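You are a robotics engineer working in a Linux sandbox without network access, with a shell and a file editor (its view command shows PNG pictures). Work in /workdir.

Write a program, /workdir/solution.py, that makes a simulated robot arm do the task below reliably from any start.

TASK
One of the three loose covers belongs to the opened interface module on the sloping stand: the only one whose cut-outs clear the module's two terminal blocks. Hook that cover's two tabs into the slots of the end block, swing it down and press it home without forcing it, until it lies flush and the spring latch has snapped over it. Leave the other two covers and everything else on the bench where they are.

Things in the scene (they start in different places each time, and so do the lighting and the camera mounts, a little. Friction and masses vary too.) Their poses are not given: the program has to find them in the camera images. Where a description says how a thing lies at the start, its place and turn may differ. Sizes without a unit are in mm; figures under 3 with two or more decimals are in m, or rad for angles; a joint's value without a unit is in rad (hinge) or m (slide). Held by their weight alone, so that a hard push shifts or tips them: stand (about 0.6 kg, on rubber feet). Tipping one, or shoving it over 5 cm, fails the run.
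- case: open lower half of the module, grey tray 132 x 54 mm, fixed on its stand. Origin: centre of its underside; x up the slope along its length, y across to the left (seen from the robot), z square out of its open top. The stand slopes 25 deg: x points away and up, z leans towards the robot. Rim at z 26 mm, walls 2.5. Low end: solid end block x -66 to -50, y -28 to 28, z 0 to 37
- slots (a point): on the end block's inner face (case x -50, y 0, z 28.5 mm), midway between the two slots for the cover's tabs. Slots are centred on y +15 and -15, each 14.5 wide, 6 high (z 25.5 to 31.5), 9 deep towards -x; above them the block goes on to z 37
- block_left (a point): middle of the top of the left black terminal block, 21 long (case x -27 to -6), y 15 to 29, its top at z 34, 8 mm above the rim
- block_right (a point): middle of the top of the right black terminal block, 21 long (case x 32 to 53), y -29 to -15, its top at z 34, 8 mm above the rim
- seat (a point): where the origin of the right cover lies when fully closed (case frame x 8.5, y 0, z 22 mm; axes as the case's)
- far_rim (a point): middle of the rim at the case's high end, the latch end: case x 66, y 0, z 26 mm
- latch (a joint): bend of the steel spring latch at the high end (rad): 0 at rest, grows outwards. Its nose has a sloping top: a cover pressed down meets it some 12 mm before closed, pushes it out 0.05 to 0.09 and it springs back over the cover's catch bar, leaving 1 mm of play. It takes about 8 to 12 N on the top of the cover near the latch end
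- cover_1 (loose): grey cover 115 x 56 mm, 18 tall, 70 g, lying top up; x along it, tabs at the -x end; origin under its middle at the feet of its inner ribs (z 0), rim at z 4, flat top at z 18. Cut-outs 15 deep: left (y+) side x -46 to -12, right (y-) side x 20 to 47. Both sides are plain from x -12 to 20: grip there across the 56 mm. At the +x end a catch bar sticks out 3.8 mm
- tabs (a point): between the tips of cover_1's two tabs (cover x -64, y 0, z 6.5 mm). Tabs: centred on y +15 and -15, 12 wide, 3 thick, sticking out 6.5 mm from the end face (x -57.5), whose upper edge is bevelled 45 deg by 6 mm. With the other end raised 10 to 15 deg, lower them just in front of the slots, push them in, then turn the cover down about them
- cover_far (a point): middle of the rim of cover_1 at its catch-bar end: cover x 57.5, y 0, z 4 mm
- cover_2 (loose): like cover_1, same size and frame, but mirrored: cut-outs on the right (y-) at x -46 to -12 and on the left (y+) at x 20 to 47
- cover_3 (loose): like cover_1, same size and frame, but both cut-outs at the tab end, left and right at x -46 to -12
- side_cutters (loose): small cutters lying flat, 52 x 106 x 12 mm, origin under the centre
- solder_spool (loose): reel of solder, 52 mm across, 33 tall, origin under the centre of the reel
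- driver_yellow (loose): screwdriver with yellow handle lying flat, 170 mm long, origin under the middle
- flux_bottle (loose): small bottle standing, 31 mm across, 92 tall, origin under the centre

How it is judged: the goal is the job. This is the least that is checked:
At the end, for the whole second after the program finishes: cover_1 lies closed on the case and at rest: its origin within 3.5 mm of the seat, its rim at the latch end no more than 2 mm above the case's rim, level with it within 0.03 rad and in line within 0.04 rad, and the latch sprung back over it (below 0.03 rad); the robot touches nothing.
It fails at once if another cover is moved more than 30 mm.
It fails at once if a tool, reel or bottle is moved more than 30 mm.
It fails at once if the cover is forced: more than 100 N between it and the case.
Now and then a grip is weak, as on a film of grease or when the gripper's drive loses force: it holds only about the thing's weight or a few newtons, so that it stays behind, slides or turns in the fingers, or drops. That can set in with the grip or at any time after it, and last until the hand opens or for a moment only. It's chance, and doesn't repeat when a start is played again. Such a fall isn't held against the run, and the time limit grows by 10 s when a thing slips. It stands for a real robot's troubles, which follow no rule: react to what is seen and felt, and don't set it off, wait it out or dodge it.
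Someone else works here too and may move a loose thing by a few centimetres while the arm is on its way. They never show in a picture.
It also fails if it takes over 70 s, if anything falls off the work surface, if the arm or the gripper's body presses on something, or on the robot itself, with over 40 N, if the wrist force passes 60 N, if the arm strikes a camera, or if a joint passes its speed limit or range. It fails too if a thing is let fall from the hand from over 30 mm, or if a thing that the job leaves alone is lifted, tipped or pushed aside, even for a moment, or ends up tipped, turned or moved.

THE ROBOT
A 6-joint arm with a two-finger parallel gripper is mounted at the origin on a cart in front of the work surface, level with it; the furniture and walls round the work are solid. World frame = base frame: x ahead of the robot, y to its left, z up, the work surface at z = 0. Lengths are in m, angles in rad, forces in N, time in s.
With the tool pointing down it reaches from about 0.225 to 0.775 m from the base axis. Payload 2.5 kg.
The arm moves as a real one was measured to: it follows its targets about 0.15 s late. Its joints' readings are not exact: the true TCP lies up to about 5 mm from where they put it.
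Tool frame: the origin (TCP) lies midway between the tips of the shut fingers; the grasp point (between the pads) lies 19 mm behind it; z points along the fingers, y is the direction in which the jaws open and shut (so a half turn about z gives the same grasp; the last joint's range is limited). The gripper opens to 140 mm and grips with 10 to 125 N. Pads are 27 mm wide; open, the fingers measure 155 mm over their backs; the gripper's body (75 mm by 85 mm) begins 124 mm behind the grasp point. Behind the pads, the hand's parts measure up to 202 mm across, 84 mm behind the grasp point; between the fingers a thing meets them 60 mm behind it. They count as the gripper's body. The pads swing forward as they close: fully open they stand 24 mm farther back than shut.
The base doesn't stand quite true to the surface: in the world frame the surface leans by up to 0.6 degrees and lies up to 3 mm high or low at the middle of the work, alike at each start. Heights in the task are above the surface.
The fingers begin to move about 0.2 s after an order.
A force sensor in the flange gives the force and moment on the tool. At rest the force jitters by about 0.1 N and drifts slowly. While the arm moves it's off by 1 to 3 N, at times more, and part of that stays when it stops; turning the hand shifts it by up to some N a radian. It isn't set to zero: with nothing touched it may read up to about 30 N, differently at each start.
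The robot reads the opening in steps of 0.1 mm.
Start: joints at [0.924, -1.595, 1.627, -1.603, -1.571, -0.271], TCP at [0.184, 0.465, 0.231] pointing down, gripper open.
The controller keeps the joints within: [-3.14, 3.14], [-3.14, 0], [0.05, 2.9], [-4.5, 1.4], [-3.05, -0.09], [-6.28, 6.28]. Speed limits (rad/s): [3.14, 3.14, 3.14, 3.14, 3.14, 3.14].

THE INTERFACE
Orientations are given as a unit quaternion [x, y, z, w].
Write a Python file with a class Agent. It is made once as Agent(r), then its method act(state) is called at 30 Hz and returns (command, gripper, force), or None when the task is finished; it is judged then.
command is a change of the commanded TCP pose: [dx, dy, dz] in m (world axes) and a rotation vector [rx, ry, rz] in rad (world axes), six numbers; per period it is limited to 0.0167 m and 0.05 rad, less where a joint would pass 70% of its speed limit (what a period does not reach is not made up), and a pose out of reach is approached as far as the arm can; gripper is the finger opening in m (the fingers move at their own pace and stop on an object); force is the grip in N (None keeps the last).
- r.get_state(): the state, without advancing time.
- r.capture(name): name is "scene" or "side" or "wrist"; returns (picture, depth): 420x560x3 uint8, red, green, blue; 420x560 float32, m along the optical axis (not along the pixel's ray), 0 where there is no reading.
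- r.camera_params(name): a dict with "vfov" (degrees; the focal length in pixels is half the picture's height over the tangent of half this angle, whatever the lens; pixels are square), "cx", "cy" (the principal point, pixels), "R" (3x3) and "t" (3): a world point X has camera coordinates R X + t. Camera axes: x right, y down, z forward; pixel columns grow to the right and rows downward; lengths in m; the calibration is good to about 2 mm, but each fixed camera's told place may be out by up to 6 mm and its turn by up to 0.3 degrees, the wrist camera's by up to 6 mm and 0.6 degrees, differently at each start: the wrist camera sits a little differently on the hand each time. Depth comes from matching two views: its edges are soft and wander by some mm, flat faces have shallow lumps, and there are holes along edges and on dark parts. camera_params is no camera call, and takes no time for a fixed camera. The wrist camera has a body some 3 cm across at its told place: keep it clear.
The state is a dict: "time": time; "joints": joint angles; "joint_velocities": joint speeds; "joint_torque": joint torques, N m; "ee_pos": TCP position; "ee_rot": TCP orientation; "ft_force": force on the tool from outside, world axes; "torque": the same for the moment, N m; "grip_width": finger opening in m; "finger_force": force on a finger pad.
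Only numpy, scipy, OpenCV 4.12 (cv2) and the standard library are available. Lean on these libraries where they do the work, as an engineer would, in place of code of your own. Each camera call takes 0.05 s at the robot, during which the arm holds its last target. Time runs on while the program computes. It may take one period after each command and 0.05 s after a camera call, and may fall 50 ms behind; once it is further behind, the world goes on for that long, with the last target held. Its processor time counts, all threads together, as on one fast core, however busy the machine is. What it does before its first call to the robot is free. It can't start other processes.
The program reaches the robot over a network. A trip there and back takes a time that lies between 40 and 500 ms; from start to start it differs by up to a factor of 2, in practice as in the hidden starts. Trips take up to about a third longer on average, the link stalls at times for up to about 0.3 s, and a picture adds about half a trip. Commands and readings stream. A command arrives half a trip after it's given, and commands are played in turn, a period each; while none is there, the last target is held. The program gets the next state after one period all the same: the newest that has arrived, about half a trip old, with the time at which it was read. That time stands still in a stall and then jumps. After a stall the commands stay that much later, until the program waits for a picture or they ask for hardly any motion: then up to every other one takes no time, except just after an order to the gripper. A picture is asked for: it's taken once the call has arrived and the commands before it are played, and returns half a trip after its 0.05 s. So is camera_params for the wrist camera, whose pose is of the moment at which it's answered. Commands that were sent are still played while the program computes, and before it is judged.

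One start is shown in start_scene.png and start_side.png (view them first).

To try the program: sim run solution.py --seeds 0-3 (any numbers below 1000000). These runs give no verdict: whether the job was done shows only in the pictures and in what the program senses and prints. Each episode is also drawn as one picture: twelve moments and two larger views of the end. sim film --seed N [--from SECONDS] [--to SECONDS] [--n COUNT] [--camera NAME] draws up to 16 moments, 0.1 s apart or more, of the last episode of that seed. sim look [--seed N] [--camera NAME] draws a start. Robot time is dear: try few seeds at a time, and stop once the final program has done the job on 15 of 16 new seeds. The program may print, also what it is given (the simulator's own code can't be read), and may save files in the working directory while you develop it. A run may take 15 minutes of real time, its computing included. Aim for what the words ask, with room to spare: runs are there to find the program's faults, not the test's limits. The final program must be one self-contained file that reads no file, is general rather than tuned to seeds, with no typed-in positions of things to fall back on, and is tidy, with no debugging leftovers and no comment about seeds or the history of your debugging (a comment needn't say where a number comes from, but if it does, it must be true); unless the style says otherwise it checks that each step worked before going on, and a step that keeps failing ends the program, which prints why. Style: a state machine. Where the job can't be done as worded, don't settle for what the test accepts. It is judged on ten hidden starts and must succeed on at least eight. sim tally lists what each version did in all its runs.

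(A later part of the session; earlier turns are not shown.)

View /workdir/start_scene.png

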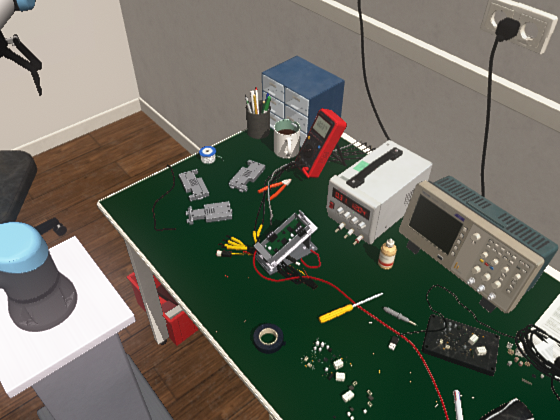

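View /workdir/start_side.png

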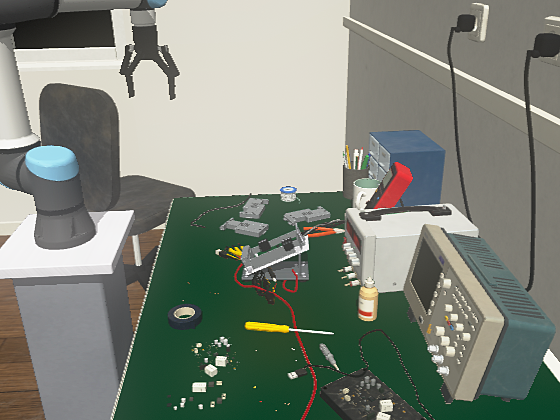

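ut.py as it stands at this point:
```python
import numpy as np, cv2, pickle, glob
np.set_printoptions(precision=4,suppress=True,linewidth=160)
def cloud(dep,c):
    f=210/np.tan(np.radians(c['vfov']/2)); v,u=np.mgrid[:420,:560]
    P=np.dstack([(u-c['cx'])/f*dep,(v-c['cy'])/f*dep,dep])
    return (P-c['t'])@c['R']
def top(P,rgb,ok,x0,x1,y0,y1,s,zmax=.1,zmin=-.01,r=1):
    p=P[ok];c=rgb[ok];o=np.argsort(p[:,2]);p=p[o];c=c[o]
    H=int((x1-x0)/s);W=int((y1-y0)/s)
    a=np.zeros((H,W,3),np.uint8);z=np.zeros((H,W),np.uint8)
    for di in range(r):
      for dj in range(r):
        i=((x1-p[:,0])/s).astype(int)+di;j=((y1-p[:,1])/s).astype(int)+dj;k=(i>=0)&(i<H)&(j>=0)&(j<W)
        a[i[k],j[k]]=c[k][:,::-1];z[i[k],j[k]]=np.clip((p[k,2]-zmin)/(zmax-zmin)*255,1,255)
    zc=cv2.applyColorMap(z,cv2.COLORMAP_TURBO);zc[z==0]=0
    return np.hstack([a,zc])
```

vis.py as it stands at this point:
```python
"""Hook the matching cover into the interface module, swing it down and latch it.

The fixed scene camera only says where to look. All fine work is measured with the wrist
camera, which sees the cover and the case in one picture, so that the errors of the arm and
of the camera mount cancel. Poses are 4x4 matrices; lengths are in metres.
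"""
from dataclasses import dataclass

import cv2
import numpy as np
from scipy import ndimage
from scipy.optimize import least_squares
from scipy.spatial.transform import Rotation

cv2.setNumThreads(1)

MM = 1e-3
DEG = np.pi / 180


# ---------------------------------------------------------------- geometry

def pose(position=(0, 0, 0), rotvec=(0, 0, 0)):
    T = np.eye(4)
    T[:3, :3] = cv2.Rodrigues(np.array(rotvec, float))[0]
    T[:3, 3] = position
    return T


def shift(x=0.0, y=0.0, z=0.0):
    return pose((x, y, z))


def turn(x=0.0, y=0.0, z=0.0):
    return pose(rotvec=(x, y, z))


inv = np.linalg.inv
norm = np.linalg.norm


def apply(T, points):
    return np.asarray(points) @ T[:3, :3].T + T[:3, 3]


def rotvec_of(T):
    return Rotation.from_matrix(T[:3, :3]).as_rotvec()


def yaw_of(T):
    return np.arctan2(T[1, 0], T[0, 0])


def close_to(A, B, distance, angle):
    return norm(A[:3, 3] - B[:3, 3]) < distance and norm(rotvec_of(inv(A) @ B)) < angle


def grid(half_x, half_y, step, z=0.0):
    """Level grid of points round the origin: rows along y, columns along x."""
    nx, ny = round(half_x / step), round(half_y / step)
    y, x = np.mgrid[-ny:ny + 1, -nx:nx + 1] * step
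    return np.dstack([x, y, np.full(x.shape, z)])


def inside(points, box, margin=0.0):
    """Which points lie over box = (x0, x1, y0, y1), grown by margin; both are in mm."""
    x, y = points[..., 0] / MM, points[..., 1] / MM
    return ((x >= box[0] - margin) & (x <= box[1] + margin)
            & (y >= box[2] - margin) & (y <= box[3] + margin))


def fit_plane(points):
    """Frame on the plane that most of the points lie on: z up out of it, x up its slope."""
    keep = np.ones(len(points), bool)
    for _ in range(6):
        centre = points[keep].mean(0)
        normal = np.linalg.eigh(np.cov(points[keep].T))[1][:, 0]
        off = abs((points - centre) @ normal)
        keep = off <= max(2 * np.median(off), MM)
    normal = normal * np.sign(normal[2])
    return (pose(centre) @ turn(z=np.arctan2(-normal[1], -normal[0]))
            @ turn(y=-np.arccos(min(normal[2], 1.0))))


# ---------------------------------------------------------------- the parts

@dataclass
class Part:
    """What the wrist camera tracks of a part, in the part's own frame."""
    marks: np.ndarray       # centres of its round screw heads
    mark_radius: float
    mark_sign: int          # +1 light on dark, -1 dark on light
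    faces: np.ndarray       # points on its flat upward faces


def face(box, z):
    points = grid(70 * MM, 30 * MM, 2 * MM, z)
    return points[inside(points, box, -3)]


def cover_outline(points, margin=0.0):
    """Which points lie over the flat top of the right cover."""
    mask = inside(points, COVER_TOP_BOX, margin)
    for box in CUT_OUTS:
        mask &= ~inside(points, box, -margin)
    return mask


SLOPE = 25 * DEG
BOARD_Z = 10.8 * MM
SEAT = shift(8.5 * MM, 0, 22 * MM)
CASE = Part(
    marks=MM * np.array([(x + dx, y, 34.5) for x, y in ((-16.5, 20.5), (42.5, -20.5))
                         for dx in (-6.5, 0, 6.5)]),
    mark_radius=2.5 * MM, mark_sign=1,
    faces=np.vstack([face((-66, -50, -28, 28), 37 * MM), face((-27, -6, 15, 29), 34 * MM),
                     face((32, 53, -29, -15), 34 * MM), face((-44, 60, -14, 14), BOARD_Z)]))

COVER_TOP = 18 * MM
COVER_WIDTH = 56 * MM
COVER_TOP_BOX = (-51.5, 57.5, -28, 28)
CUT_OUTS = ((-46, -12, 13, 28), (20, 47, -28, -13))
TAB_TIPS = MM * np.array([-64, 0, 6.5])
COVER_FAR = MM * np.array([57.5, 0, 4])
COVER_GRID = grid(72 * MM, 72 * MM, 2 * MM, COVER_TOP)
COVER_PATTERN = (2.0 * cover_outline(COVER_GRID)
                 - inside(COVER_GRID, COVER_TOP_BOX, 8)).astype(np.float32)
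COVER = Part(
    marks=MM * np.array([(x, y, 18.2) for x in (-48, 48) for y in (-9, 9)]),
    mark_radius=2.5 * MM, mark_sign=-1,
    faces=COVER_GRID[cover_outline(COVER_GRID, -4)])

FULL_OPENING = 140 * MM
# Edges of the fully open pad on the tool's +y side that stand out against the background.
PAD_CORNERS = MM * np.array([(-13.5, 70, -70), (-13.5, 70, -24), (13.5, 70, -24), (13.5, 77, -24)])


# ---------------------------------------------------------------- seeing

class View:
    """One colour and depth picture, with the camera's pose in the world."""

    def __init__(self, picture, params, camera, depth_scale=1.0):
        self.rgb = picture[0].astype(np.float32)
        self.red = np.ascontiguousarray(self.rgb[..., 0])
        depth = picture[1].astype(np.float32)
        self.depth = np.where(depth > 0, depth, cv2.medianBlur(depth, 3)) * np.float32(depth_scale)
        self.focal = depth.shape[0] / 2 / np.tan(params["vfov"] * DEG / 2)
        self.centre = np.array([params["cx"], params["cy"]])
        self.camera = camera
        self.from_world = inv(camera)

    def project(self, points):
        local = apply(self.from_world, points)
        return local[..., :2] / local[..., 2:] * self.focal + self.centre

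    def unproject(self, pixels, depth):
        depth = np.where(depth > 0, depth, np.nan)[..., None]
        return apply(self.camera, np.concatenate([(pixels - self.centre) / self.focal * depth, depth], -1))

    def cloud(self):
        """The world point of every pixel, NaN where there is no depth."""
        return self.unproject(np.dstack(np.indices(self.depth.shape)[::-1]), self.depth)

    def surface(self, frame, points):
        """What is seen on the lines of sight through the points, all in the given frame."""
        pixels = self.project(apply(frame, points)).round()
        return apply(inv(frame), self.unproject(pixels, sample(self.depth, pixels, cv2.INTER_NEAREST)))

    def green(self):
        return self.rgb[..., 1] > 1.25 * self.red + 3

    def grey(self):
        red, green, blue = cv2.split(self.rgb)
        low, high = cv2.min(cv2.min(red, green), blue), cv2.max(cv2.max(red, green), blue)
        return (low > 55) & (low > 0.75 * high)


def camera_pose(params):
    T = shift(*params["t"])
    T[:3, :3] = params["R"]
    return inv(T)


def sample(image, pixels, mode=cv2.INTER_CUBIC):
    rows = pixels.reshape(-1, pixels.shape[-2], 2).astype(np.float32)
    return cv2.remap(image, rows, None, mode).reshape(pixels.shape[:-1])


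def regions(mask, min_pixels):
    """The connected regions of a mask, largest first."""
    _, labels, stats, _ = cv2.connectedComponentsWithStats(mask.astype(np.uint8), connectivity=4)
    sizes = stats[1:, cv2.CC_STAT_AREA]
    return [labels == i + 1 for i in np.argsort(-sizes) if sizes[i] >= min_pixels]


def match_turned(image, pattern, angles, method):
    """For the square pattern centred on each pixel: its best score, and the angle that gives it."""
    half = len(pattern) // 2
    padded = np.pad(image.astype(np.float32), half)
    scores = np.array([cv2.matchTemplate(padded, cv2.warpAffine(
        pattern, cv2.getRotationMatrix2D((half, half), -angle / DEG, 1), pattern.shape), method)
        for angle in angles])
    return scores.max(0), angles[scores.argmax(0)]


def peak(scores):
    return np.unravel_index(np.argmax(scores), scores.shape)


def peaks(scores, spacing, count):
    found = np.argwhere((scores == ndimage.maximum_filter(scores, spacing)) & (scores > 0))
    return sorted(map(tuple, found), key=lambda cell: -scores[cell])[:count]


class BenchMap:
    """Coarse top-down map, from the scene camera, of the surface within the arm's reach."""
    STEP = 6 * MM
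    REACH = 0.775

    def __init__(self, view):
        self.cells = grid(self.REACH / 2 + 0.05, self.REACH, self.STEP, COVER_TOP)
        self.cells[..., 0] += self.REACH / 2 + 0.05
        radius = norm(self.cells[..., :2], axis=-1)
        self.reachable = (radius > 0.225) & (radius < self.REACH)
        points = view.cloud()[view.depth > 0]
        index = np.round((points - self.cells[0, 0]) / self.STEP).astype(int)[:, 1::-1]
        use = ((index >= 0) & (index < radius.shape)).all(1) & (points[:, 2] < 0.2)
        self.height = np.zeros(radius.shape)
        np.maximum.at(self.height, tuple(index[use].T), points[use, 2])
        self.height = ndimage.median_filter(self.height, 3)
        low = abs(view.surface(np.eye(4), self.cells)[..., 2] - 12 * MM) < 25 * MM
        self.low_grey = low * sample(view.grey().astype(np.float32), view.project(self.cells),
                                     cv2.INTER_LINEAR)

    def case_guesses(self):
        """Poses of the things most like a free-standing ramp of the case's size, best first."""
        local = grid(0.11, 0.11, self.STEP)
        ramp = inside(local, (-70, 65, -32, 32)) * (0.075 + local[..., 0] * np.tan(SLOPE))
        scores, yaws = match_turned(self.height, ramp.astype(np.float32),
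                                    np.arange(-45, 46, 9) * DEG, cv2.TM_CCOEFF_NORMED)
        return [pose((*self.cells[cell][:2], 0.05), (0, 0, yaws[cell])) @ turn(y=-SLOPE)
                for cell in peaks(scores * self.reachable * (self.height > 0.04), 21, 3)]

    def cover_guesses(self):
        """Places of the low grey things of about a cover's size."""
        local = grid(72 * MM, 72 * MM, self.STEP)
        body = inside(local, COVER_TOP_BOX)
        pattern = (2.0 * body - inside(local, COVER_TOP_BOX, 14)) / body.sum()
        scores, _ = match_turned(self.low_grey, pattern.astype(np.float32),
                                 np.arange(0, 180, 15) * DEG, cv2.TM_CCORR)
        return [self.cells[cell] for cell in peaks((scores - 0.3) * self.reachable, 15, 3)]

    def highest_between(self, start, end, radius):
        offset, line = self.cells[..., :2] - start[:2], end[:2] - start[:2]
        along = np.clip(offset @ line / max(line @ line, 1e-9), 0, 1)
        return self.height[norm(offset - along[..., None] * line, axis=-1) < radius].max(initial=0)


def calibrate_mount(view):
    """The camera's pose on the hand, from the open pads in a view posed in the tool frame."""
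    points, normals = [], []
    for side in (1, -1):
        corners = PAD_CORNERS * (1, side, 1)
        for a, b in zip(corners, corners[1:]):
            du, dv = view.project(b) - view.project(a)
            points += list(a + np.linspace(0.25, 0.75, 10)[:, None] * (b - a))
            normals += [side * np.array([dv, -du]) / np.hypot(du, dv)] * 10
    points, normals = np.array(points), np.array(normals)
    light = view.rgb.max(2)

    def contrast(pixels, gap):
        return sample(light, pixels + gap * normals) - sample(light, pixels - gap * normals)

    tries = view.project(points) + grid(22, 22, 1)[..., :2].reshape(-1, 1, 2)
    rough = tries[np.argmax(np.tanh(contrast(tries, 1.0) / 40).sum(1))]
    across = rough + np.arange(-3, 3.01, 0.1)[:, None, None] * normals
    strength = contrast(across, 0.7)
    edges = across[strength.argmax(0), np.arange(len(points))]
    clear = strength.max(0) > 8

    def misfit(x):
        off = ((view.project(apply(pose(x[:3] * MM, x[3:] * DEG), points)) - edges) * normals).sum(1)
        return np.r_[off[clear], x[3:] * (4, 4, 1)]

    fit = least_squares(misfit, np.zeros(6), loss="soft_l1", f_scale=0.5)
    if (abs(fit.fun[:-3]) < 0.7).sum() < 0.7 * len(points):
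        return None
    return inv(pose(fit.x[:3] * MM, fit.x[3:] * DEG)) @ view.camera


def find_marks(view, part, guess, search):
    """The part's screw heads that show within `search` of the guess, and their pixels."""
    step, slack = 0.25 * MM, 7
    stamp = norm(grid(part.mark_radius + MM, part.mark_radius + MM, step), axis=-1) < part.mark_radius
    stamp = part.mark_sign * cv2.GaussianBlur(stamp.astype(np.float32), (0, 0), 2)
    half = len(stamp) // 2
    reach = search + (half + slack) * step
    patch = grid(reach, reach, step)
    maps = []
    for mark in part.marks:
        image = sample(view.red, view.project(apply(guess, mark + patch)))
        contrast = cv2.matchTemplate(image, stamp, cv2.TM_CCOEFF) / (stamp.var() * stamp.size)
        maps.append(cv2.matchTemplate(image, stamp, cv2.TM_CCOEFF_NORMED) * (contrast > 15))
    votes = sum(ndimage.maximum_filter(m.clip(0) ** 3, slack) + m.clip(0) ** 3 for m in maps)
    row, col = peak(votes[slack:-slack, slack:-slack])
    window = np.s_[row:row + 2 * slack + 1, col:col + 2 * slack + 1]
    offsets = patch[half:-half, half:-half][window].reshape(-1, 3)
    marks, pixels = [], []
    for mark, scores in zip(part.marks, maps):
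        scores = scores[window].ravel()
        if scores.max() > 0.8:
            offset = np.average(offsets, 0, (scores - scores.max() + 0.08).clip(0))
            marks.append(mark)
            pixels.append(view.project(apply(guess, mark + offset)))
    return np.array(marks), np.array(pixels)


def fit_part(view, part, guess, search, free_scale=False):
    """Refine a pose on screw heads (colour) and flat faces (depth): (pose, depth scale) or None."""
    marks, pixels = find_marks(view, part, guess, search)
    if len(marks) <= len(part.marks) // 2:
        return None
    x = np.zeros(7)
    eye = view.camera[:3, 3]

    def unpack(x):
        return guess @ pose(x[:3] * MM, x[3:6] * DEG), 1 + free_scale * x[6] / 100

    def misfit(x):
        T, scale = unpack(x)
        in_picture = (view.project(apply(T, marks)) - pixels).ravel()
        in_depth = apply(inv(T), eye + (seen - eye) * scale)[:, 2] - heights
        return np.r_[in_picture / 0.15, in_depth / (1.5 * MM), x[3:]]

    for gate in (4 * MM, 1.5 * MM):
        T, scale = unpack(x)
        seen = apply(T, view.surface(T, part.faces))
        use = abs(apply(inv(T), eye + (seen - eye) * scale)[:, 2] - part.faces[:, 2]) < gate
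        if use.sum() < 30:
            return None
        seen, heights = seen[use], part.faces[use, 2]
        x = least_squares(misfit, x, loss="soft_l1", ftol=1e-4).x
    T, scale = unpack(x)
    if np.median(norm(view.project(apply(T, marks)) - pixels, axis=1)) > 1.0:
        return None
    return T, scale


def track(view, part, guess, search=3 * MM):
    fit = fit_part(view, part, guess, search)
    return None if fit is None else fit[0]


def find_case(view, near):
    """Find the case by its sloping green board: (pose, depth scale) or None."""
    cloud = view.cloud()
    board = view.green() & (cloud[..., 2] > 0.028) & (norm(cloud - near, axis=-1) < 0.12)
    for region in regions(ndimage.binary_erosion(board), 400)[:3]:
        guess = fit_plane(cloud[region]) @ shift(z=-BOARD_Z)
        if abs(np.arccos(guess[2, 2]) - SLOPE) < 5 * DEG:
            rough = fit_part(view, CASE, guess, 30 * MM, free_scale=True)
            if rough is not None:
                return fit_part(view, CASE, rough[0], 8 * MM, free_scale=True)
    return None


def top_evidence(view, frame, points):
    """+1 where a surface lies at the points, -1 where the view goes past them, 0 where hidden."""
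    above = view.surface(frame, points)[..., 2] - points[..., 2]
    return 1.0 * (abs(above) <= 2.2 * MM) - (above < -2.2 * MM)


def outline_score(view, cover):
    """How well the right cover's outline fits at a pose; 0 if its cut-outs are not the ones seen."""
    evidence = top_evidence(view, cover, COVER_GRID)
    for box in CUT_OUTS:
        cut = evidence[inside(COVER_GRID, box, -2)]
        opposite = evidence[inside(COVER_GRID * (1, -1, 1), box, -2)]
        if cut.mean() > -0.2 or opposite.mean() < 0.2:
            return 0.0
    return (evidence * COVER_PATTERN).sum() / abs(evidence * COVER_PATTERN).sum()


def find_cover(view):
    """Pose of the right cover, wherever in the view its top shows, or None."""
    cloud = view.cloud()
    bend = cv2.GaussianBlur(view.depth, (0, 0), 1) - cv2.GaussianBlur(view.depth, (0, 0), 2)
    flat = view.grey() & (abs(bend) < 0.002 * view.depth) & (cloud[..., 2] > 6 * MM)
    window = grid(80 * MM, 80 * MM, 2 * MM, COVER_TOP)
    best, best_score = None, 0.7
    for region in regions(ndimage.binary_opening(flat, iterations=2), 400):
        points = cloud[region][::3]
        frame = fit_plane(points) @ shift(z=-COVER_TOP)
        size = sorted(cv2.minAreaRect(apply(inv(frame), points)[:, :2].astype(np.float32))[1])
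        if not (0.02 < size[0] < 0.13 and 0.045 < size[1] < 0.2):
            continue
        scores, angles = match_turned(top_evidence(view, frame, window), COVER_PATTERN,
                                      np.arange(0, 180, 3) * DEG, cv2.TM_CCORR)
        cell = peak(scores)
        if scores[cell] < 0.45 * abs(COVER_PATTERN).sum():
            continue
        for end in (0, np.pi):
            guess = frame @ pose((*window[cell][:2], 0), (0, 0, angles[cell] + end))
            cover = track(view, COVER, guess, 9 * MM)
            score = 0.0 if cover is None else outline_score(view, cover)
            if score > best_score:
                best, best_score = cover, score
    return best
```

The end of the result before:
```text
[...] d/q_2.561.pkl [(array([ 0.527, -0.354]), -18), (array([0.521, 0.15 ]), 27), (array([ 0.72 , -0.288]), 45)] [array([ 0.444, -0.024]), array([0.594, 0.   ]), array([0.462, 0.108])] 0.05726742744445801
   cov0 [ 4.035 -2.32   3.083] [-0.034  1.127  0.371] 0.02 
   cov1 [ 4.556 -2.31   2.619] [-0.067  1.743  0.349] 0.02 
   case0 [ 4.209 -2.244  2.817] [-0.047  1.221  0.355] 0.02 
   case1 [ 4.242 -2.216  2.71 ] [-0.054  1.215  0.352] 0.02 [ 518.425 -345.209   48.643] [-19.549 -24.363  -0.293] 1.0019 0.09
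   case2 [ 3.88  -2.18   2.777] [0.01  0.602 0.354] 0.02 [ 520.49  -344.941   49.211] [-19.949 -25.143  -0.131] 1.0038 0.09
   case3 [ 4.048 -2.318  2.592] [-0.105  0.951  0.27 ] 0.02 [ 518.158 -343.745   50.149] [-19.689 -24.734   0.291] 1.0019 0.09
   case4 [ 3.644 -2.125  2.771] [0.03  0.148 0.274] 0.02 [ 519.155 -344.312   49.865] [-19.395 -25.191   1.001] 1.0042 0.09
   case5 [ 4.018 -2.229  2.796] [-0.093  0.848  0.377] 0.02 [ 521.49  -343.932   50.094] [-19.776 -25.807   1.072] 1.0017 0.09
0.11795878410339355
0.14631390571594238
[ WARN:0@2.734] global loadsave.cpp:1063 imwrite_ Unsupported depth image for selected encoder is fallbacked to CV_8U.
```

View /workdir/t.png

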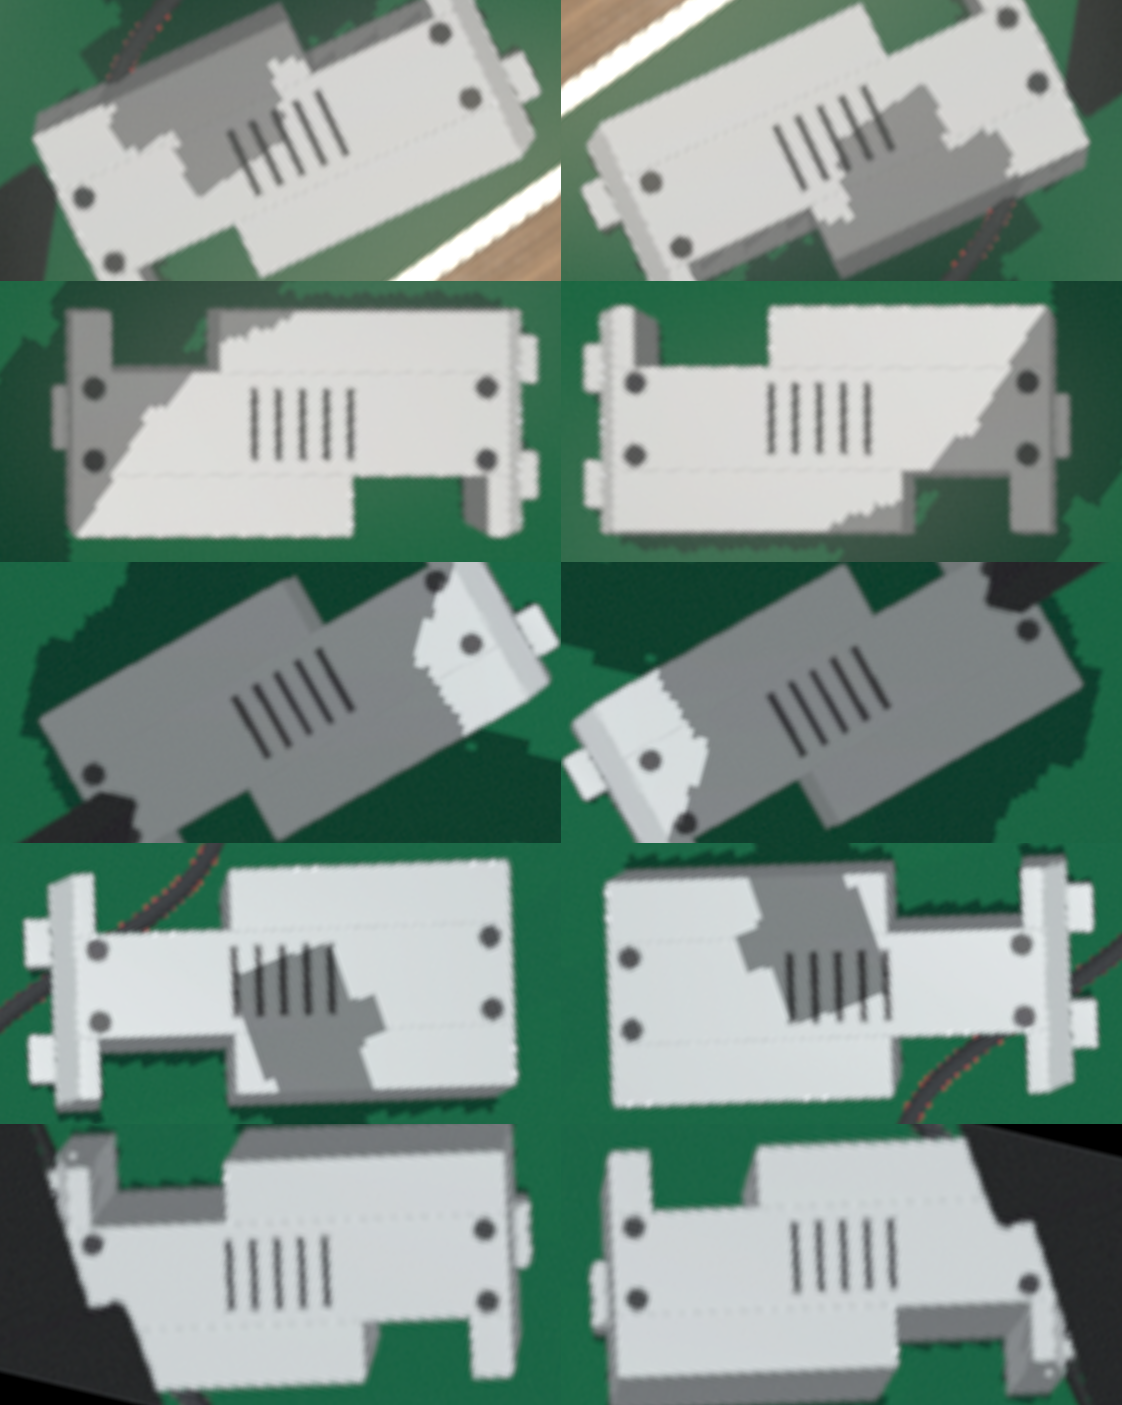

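```bash
cd /workdir; python3 - <<'E'
s=open('vis.py').read()
s=s.replace("for x in (-48, 48) for y in (-9, 9)]),\n    mark_radius=2.5","for x in (-46, 52) for y in (-9, 9)]),\n    mark_radius=2.7")
s=s.replace('''    def misfit(x):
        off = ((view.project(apply(pose(x[:3] * MM, x[3:] * DEG), points)) - edges) * normals).sum(1)
        return np.r_[off[clear], x[3:] * (4, 4, 1)]

    fit = least_squares(misfit, np.zeros(6), loss="soft_l1", f_scale=0.5)
    if (abs(fit.fun[:-3]) < 0.7).sum() < 0.7 * len(points):
        return None
    return inv(pose(fit.x[:3] * MM, fit.x[3:] * DEG)) @ view.camera
''','''    def error(x):
        return pose(x[:3] * MM, (0, 0, x[3] * DEG))

    def misfit(x):
        return ((view.project(apply(error(x), points)) - edges) * normals).sum(1) * clear

    fit = least_squares(misfit, np.zeros(4), loss="soft_l1", f_scale=0.5)
    if np.mean(clear & (abs(fit.fun) < 0.8)) < 0.7:
        return None
    return inv(error(fit.x)) @ view.camera
''')
open('vis.py','w').write(s)
E
cat > ag.py <<'E'


# ---------------------------------------------------------------- moving

PERIOD = 1 / 30
TOOL_DOWN = turn(x=np.pi)


def tip_setback(opening):
    """How far the finger tips stand behind the TCP: they swing on 100 mm links."""
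    return 0.1 * (np.sqrt(1 - 0.05 ** 2) - np.sqrt(1 - (opening / 0.2 - 0.05) ** 2))


class Arm:
    """Motions as generators that yield one command per period."""

    def __init__(self, state):
        self.state = state
        self.stale = 0
        self.target = self.pose()
        self.yaw = yaw_of(self.target)
        self.opening = FULL_OPENING
        self.grip_force = 60.0

    def update(self, state):
        self.stale = self.stale + 1 if state["time"] == self.state["time"] else 0
        self.state = state

    def pose(self):
        return pose(self.state["ee_pos"], Rotation.from_quat(self.state["ee_rot"]).as_rotvec())

    def force(self):
        return np.array(self.state["ft_force"])

    def command(self, target):
        change = np.r_[target[:3, 3] - self.target[:3, 3], rotvec_of(target @ inv(self.target))]
        self.yaw = np.unwrap([self.yaw, yaw_of(target)])[1]
        self.target = target
        return change, self.opening, self.grip_force

    def hold(self, seconds):
        for _ in range(round(seconds / PERIOD)):
            yield self.command(self.target)

    def settle(self):
        """Wait until the arm has caught up. False if it cannot get to its target."""
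        for _ in range(round(1.8 / PERIOD)):
            yield self.command(self.target)
            if (close_to(self.pose(), self.target, 0.2 * MM, 0.1 * DEG)
                    and abs(self.state["joint_velocities"]).max() < 0.01):
                return True
        reached = close_to(self.pose(), self.target, 2 * MM, DEG)
        if not reached:
            self.command(self.pose())
        return reached

    def move(self, goal, speed=0.35, stop=None):
        """Smooth straight move that never winds up the wrist. False if `stop` cut it short."""
        start, start_yaw = self.target, self.yaw
        goal_yaw = np.unwrap([start_yaw, yaw_of(goal)])[1]
        if abs(goal_yaw) > 4.0:
            goal_yaw = yaw_of(goal)
        lean = rotvec_of(turn(z=-start_yaw) @ start)
        more_lean = rotvec_of(turn(z=-goal_yaw) @ goal @ inv(turn(*lean)))
        way = goal[:3, 3] - start[:3, 3]
        angle = np.hypot(goal_yaw - start_yaw, 1.5 * norm(more_lean))
        seconds = max(np.pi / 2 * max(norm(way) / speed, angle / 1.4, (angle + norm(way) / 0.35) / 2.0),
                      np.sqrt(norm(way) / 0.25), np.sqrt(angle), 0.2)
        for u in 0.5 - 0.5 * np.cos(np.linspace(0, np.pi, int(seconds / PERIOD) + 2)[1:]):
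            if stop is not None and stop():
                return False
            yield self.command(pose(start[:3, 3] + u * way, (0, 0, start_yaw + u * (goal_yaw - start_yaw)))
                               @ turn(*(u * more_lean)) @ turn(*lean))
        return True

    def feel(self, goal, speed, limit, zero):
        """Creep to the goal. False if the force got more than `limit` away from `zero` first."""
        start = self.target
        way, rotvec = goal[:3, 3] - start[:3, 3], rotvec_of(inv(start) @ goal)
        steps = int(max(norm(way), 0.06 * norm(rotvec)) / (speed * PERIOD)) + 1
        for u in np.arange(1, steps + 1) / steps:
            while self.stale > 2:
                yield self.command(self.target)
            if norm(self.force() - zero) > limit:
                return False
            yield self.command(shift(*(u * way)) @ start @ turn(*(u * rotvec)))
        return True

    def fingers(self, opening):
        """Order an opening and wait until the fingers are there or have stopped on something."""
        self.opening = opening
        since, width = self.state["time"] + 0.7, self.state["grip_width"]
        while abs(self.state["grip_width"] - opening) > MM and self.state["time"] < since + 0.25:
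            yield self.command(self.target)
            if abs(self.state["grip_width"] - width) > 0.3 * MM:
                since, width = self.state["time"], self.state["grip_width"]


# ---------------------------------------------------------------- the job

GRIP = shift(2 * MM, 0, 3 * MM - tip_setback(COVER_WIDTH)) @ TOOL_DOWN    # tool in the cover's frame
GRIP_OPENING = 69 * MM
HOOK_TILT = 13 * DEG
REST_TILT = 6 * DEG         # the catch bar lies on the latch's nose
BUMP = 7.0                  # N; more than this is an unplanned contact
MAX_SETBACKS = 4


def tabs_at(x, z, tilt):
    """The cover's pose in the case frame, with its tab tips at (x, z) mm and its far end raised."""
    return shift(x * MM, 0, z * MM) @ turn(y=-tilt) @ shift(*-TAB_TIPS)


ABOVE_CASE = tabs_at(-44, 62, HOOK_TILT)
ABOVE_SLOTS = tabs_at(-47, 41, HOOK_TILT)
BEFORE_SLOTS = tabs_at(-48.2, 28.9, HOOK_TILT)
IN_SLOTS = tabs_at(-54.7, 28.0, 11 * DEG)
ON_LATCH = tabs_at(-55.3, 28.3, REST_TILT)


def is_hooked(on_case):
    x, y, z = apply(on_case, TAB_TIPS) / MM
    return -58 < x < -53 and abs(y) < 2.5 and 26 < z < 31 and abs(yaw_of(on_case)) < 3 * DEG


def far_gap(on_case):
    return apply(on_case, COVER_FAR)[2] - 26 * MM


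def is_closed(on_case):
    return is_hooked(on_case) and close_to(on_case, SEAT, 2.5 * MM, 0.03) and far_gap(on_case) < 1.6 * MM


class Agent:
    """State machine: each state is a generator of commands that returns the next state."""

    def __init__(self, robot):
        self.robot = robot
        self.arm = Arm(robot.get_state())
        self.lens = robot.camera_params("wrist")
        self.mount = inv(self.arm.pose()) @ camera_pose(self.lens)
        self.depth_scale = 1.0
        self.bench = None
        self.case = None
        self.cover = None           # where the cover was last seen
        self.in_hand = None         # the cover in the tool frame
        self.lay_down = None        # a known free place for the cover on the bench
        self.setbacks = {}
        self.running = self.calibrate()

    def act(self, state):
        self.arm.update(state)
        while self.running is not None:
            try:
                return next(self.running)
            except StopIteration as finished:
                self.running = finished.value and finished.value()
        return None

    # Helpers

    def setback(self, reason, next_state):
        """The state to recover in, or None once the same step has failed too often."""
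        self.setbacks[reason] = self.setbacks.get(reason, 0) + 1
        give_up = self.setbacks[reason] >= MAX_SETBACKS
        print(f"{self.arm.state['time']:.1f} s: {reason}: {'giving up' if give_up else 'trying again'}")
        return None if give_up else next_state

    def map_bench(self):
        params = self.robot.camera_params("scene")
        self.bench = BenchMap(View(self.robot.capture("scene"), params, camera_pose(params)))

    def look(self):
        yield from self.arm.settle()
        picture = self.robot.capture("wrist")
        self.arm.update(self.robot.get_state())
        return View(picture, self.lens, self.arm.pose() @ self.mount, self.depth_scale)

    def see_cover(self, view, expected):
        """Update the cover's pose from a view; False if it does not show."""
        cover = track(view, COVER, expected)
        if cover is None or outline_score(view, cover) < 0.7 or not close_to(cover, expected, 4 * MM, 2 * DEG):
            cover = find_cover(view)
        if cover is not None:
            self.cover = cover
        return cover is not None

    def see_case(self, view):
        """Update the case's pose from a view; False if too little of it shows."""
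        case = track(view, CASE, self.case)
        if case is not None:
            self.case = case
        return case is not None

    def see_in_hand(self, view):
        """Update where the cover sits in the fingers; False if it is not held as it should be."""
        if self.hand_empty() or not self.see_cover(view, self.arm.pose() @ self.in_hand):
            return False
        self.in_hand = inv(self.arm.pose()) @ self.cover
        return close_to(inv(self.in_hand), GRIP, 6 * MM, 12 * DEG)

    def hand_empty(self):
        return self.arm.state["grip_width"] < 12 * MM

    def on_case(self):
        return inv(self.case) @ self.cover

    def tool_for(self, on_case):
        return self.case @ on_case @ inv(self.in_hand)

    def rise_to(self, height):
        if self.arm.target[2, 3] < height:
            yield from self.arm.move(shift(z=height - self.arm.target[2, 3]) @ self.arm.target)

    def beside_case(self):
        """A level pose on the bench, in line with the stand and clear of it on the cover's side."""
        side = np.copysign(0.14, self.on_case()[1, 3])
        return pose((*self.case[:2, 3], 0), (0, 0, yaw_of(self.case))) @ shift(y=side)

    # States

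    def calibrate(self):
        yield from self.arm.fingers(FULL_OPENING)
        mount = calibrate_mount(View(self.robot.capture("wrist"), self.lens, self.mount))
        if mount is None:
            yield from self.arm.move(self.arm.target @ turn(z=0.4))
            yield from self.arm.settle()
            return self.setback("the pads do not show in the wrist camera", self.calibrate)
        self.mount = mount
        self.map_bench()
        return self.locate_case

    def locate_case(self):
        known = [] if self.case is None else [self.case]
        for guess in known + self.bench.case_guesses():
            for lean in (HOOK_TILT, 0.0):
                yield from self.rise_to(0.17)
                yield from self.arm.move(guess @ turn(y=-lean) @ shift(0.025, 0, 0.125) @ TOOL_DOWN)
                found = find_case((yield from self.look()), guess[:3, 3])
                if found is not None:
                    self.case = found[0]
                    self.depth_scale *= found[1]
                    return self.locate_cover
        self.map_bench()
        return self.setback("the case was not found", self.locate_case)

    def locate_cover(self):
        self.arm.opening = FULL_OPENING
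        yield from self.rise_to(0.15)
        if self.cover is not None:
            self.map_bench()
        places = self.bench.cover_guesses()
        if places:
            places.insert(0, np.mean(places, 0))
        if self.cover is not None:
            places.insert(0, self.cover[:3, 3])
        for place in places + [self.case[:3, 3]]:
            yield from self.arm.move(shift(place[0] - 0.04, place[1], 0.21) @ TOOL_DOWN)
            cover = find_cover((yield from self.look()))
            if cover is not None:
                self.cover = cover
                return self.inspect if is_hooked(self.on_case()) else self.approach
        return self.setback("the right cover was not found lying top up", self.locate_cover)

    def approach(self):
        """Come down over the cover, looking again until it is seen to lie right under the fingers."""
        if self.cover[2, 2] < np.cos(55 * DEG):
            return self.setback("the cover lies too steeply to be gripped", self.locate_cover)
        self.arm.opening = GRIP_OPENING
        over = self.cover @ shift(z=0.04) @ GRIP
        if not close_to(over, self.arm.target, 0.06, 40 * DEG):
            yield from self.rise_to(0.15)
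            yield from self.arm.move(shift(z=max(0.15 - over[2, 3], 0)) @ over)
        for _ in range(4):
            aimed_at = self.cover
            yield from self.arm.move(aimed_at @ shift(z=0.035) @ GRIP)
            if not self.see_cover((yield from self.look()), aimed_at):
                break
            if close_to(self.cover, aimed_at, 5 * MM, 4 * DEG):
                return self.grasp
        return self.setback("lost sight of the cover", self.locate_cover)

    def grasp(self):
        over = self.cover @ shift(z=0.035) @ GRIP
        yield from self.arm.fingers(GRIP_OPENING)
        zero, aimed_at = self.arm.force(), self.cover
        yield from self.arm.move(aimed_at @ shift(z=0.018) @ GRIP)
        free = yield from self.arm.feel(aimed_at @ GRIP, 0.03, BUMP, zero)
        if free and self.see_cover((yield from self.look()), aimed_at) and close_to(
                self.cover @ GRIP, self.arm.pose(), 3 * MM, 4 * DEG):
            yield from self.arm.fingers(0.0)
            if abs(self.arm.state["grip_width"] - COVER_WIDTH) < 3 * MM:
                self.in_hand = inv(self.arm.pose()) @ self.cover
                if self.lay_down is None:
                    self.lay_down = self.cover
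                return self.lift
            yield from self.arm.fingers(GRIP_OPENING)
        yield from self.arm.move(over)
        return self.setback("the fingers did not get round the cover", self.approach)

    def lift(self):
        yield from self.arm.move(self.arm.target @ shift(z=-0.025), speed=0.08)
        if self.see_in_hand((yield from self.look())):
            return self.carry
        return self.setback("the cover slipped on lifting", self.put_down)

    def carry(self):
        """Keep the cover low and level as far as the stand, then bring it over the case."""
        here, goal = self.cover[:3, 3], self.case @ ABOVE_CASE
        beside = self.beside_case()
        route = []
        if norm(here[:2] - self.case[:2, 3]) > 0.16:
            height = max(self.bench.highest_between(here, beside[:3, 3], 0.07) + 0.02, 0.055)
            route += [shift(z=height - here[2]) @ self.cover, shift(z=height) @ beside,
                      shift(*(beside[:2, 3] - self.case[:2, 3])) @ goal]
        else:
            route += [shift(z=goal[2, 3] + 0.03 - here[2]) @ self.cover, shift(z=0.03) @ goal]
        for cover in route + [goal]:
            if not (yield from self.arm.move(cover @ inv(self.in_hand), speed=0.3, stop=self.grip_changed)):
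                break
        view = yield from self.look()
        if self.see_in_hand(view) and not self.grip_changed():
            self.see_case(view)
            return self.line_up
        return self.setback("the cover slipped on the way", self.put_down)

    def grip_changed(self):
        return abs(self.arm.state["grip_width"] - COVER_WIDTH) > 4 * MM

    def line_up(self):
        """Lower the tabs in front of the slots, correcting by sight at each stop."""
        for goal, speed, tolerance in ((ABOVE_SLOTS, 0.04, 2 * MM), (BEFORE_SLOTS, 0.02, 0.6 * MM)):
            for _ in range(4):
                if not (yield from self.arm.feel(self.tool_for(goal), speed, BUMP, self.arm.force())):
                    return self.setback("the cover met something above the slots", self.back_out)
                view = yield from self.look()
                if not self.see_in_hand(view):
                    return self.setback("the cover slipped over the case", self.back_out)
                if not self.see_case(view) and goal is BEFORE_SLOTS:
                    return self.setback("the case does not show through the cut-outs", self.back_out)
                if close_to(self.on_case() @ shift(*TAB_TIPS), goal @ shift(*TAB_TIPS), tolerance, 1.5 * DEG):
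                    break
            else:
                return self.setback("the tabs would not line up with the slots", self.back_out)
        return self.hook

    def hook(self):
        yield from self.arm.feel(self.tool_for(IN_SLOTS), 0.007, BUMP, self.arm.force())
        view = yield from self.look()
        self.see_case(view)
        if self.see_in_hand(view) and is_hooked(self.on_case()):
            return self.swing
        return self.setback("the tabs did not go into the slots", self.back_out)

    def swing(self):
        """Turn the cover down about its tabs on to the latch, and let go of it there."""
        yield from self.arm.feel(self.tool_for(ON_LATCH), 0.008, BUMP, self.arm.force())
        yield from self.arm.settle()
        self.cover = self.arm.pose() @ self.in_hand
        yield from self.arm.fingers(GRIP_OPENING)
        yield from self.arm.move(self.arm.target @ shift(z=-0.03))
        return self.inspect

    def inspect(self):
        """With the hand clear of it, see how the cover lies on the case."""
        yield from self.arm.move(self.case @ SEAT @ shift(0, 0, 0.05) @ turn(y=-REST_TILT) @ TOOL_DOWN)
        yield from self.arm.fingers(GRIP_OPENING)
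        view = yield from self.look()
        if not self.see_case(view):
            return self.setback("the case is not where it was", self.locate_case)
        if not self.see_cover(view, self.cover):
            return self.setback("the cover is not on the case", self.locate_cover)
        if is_closed(self.on_case()):
            print(f"Closed: the cover's rim is {far_gap(self.on_case()) / MM:.1f} mm above the case's.")
            return None
        if is_hooked(self.on_case()):
            return self.press
        return self.setback("the cover is not hooked in", self.approach)

    def press(self):
        """Press the latch end home with the shut finger tips."""
        spot = shift(40 * MM, 0, COVER_TOP)
        home = self.case @ SEAT @ spot @ TOOL_DOWN
        raised = (inv(SEAT) @ self.on_case() @ spot)[2, 3] - COVER_TOP
        self.arm.opening = 0.0
        yield from self.arm.move(home @ shift(z=-raised - 0.012))
        yield from self.arm.fingers(0.0)
        yield from self.arm.settle()
        zero = self.arm.force()
        yield from self.arm.move(home @ shift(z=-raised - 3 * MM))
        if (yield from self.arm.feel(home @ shift(z=-3 * MM), 0.008, 20.0, zero)):
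            yield from self.arm.feel(home @ shift(z=3 * MM), 0.003, 17.0, zero)
        yield from self.arm.move(home @ shift(z=-0.03))
        self.arm.opening = GRIP_OPENING
        self.cover = self.case @ SEAT
        return self.inspect

    def back_out(self):
        """Draw the tabs out of the slots and raise the cover clear of the case."""
        if not self.hand_empty():
            depth = max(-47 * MM - apply(inv(self.case) @ self.arm.target @ self.in_hand, TAB_TIPS)[0], 0)
            for step in (min(depth, 8 * MM) * self.case[:3, 0], 0.04 * self.case[:3, 2]):
                yield from self.arm.move(shift(*step) @ self.arm.target, speed=0.05)
            self.see_in_hand((yield from self.look()))
        return self.put_down

    def put_down(self):
        """Lay a badly held cover back on the bench so as to grip it afresh."""
        if self.hand_empty():
            self.cover = self.arm.target @ self.in_hand
            return self.locate_cover
        goal = self.lay_down @ inv(self.in_hand)
        if norm(goal[:2, 3] - self.arm.target[:2, 3]) > 0.04:
            yield from self.rise_to(0.16)
            yield from self.arm.move(shift(z=0.12) @ goal)
        yield from self.arm.move(shift(z=0.012) @ goal)
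        yield from self.arm.settle()
        yield from self.arm.feel(shift(z=MM) @ goal, 0.015, BUMP, self.arm.force())
        yield from self.arm.fingers(GRIP_OPENING)
        yield from self.arm.move(self.arm.target @ shift(z=-0.035))
        self.cover = self.lay_down
        return self.approach
E
cat > dbg.py <<'E'


# ---- development harness
import pickle as _pk
np.set_printoptions(precision=2,suppress=True,linewidth=170)
def _f(T): return "%s %s"%(T[:3,3]/MM,rotvec_of(T)/DEG)
_A=Agent
class Agent(_A):
    def __init__(s,r):
        super().__init__(r); s.tag='%.3f'%abs(s.arm.state['ft_force'][0]); print('tag',s.tag); s.log=[]; s.views=[]; s.name=None
    def act(s,st):
        try: out=super().act(st)
        except Exception:
            import traceback; print(traceback.format_exc()); out=None
        n=s.running.__name__ if s.running else None
        s.log.append((n,st,s.arm.target))
        if n!=s.name:
            F=np.array([l[1]['ft_force'] for l in s.log[getattr(s,'i0',0):]]); s.i0=len(s.log)
            print('(F %.1f) %.1f -> %s w=%.1f ff=%.0f'%(norm(F-F[0],axis=1).max(),st['time'],n,st['grip_width']*1000,st['finger_force'])); s.name=n
        if out is None or (st['time']>66 and len(s.log)%90==0): _pk.dump((s.log,s.views,s.lens,s.scene),open('/workdir/d/r_%s.pkl'%s.tag,'wb'))
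        return out
    def map_bench(s):
        p=s.robot.camera_params("scene"); s.scene=(s.robot.capture("scene"),p)
        s.bench=BenchMap(View(s.scene[0],p,camera_pose(p)))
    def look(s):
        v=yield from super().look()
        s.views.append((s.name,v.rgb.astype(np.uint8),v.depth,v.camera,s.case,s.cover,s.arm.pose(),s.in_hand)); return v
    def see_cover(s,v,e):
        ok=super().see_cover(v,e)
        near=norm(s.on_case()[:3,3])<.1
        print('     cover',ok,'hand',_f(inv(s.cover)@s.arm.pose()@inv(GRIP)),('tabs '+_f(s.on_case()@shift(*TAB_TIPS))) if near else _f(s.cover),'%.2f'%outline_score(v,s.cover)); return ok
    def see_case(s,v):
        old=s.case; ok=super().see_case(v); print('     case',ok,_f(inv(old)@s.case)); return ok
E
cat > mk.sh <<'E'
cat vis.py ag.py > solution.py; cat solution.py dbg.py > dev.py
E
cat > sh.py <<'E'
import sys;from ut import *
log,views,lens,_=pickle.load(open('d/r_%s.pkl'%sys.argv[1],'rb'))
a=int(sys.argv[2]) if len(sys.argv)>2 else 0
im=[cv2.putText(v[1][...,::-1].copy(),'%d %s'%(i,v[0]),(5,20),0,.6,(0,255,255)) for i,v in enumerate(views)][a:a+12]
im+=[im[0]*0]*(-len(im)%3)
cv2.imwrite('t.png',np.vstack([np.hstack(im[i:i+3]) for i in range(0,len(im),3)]))
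E
sh mk.sh; cat > t2.py <<'E'
from vis import *
import pickle,glob,time,vis
np.set_printoptions(precision=3,suppress=True,linewidth=160)
o=vis.outline_score
def os_(v,c): s=o(v,c);print('  score',s);return s
vis.outline_score=os_
for f,s in zip(sorted(glob.glob('d/q_*.pkl')),(.993,1.003)):
    d=pickle.load(open(f,'rb'))
    for k in('cov0','cov1'):
        t=time.time();c=find_cover(View(d[k][0],d[k][1],camera_pose(d[k][1]),s));print(c if c is None else (c[:3,3],rotvec_of(c)/DEG),time.time()-t)
E
python3 t2.py && sim run dev.py --seeds 0
```

```text
  score 0.8513336248360297
  score 0.8143607705779334
(array([ 0.47 ,  0.063, -0.   ]), array([  -0.464,    0.097, -142.159])) 0.30059814453125
  score 0.8552115133013519
  score 0.8901482127288579
(array([0.47 , 0.064, 0.   ]), array([   0.076,   -0.231, -142.311])) 0.12566065788269043
  score 0.795365107127241
  score 0.8294709226060341
(array([ 0.599, -0.008,  0.001]), array([ -0.882,   0.879, 104.565])) 0.17390871047973633
None 0.10732555389404297
seed 0: ran (33.03 s, 0.32 s of it while the program computed)
  peaks (forces smoothed over 0.04 s; joint_speed as a share of its limit): {'wrist_N': 24.96, 'joint_speed': 0.47}
  printed:
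    tag 2.561
    (F 0.0) 0.1 -> locate_case w=140.0 ff=0
    (F 9.6) 4.6 -> locate_cover w=140.0 ff=0
    (F 5.1) 7.0 -> approach w=140.0 ff=0
         cover True hand [ 1.42  1.42 32.87] [-0.29 -0.46 -0.01] [593.57  -8.14  -1.22] [  0.15   0.94 104.37] 0.89
    (F 11.2) 10.6 -> grasp w=69.0 ff=0
         cover True hand [-0.04  0.41 -0.16] [ 0.32 -0.05  0.  ] [593.95  -7.99  -1.06] [ -0.11   0.69 104.37] 0.88
    (F 17.1) 13.0 -> lift w=53.2 ff=61
         cover True hand [-0.04  0.07  0.43] [ 0.05 -0.02  0.12] [593.83  -7.83  23.27] [  0.11   0.92 104.25] 0.90
    (F 7.4) 13.9 -> carry w=53.2 ff=61
         cover True hand [-0.01  0.17  0.36] [0.22 0.04 0.11] tabs [-44.14  -0.06  61.92] [ -0.17 -13.05  -0.02] 0.91
         case True [ 0.33 -0.16  0.77] [ 0.36  0.09 -0.2 ]
    (F 12.0) 19.3 -> line_up w=53.2 ff=61
         cover True hand [-0.    0.16  0.35] [ 0.23 -0.    0.11] tabs [-47.12   0.03  41.  ] [  0.   -12.94  -0.01] 0.91
         case True [ 0.01 -0.24 -0.07] [-0.29  0.14  0.1 ]
         cover True hand [0.02 0.18 0.39] [ 0.27 -0.04  0.1 ] tabs [-48.32   0.01  28.85] [ -0.04 -12.95  -0.01] 0.92
         case True [ 0.08 -0.02  0.09] [ 0.19 -0.03  0.06]
    (F 1.6) 21.7 -> hook w=53.2 ff=61
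         case True [-0.28 -0.31 -0.18] [-0.4   0.08 -0.05]
         cover True hand [0.   0.13 0.38] [ 0.12 -0.02  0.11] tabs [-54.53   0.13  28.05] [  0.56 -11.08   0.01] 0.91
    (F 1.3) 23.4 -> swing w=53.2 ff=61
    (F 1.3) 25.8 -> inspect w=69.0 ff=0
         case True [-0.49  0.16 -0.21] [-0.01  0.14 -0.03]
         cover True hand [ 2.08 -0.36 45.11] [-0.26 -1.71 -0.03] tabs [-56.03   0.29  27.97] [ 0.27 -4.43  0.08] 0.88
    (F 2.0) 26.4 -> press w=69.0 ff=0
    (F 22.3) 30.4 -> inspect w=0.0 ff=6
         case True [ 0.04 -0.    0.1 ] [0.09 0.01 0.11]
         cover True hand [-1.01 -0.15 49.27] [-0.21 -5.95 -0.06] tabs [-56.43   0.37  28.41] [ 0.12 -0.05 -0.04] 0.86
    Closed: the cover's rim is 0.0 mm above the case's.
    (F 3.3) 31.4 -> None w=69.0 ff=0
seed 0 drawn, picture: /workdir/pics/film_7_0.png
1 run
```

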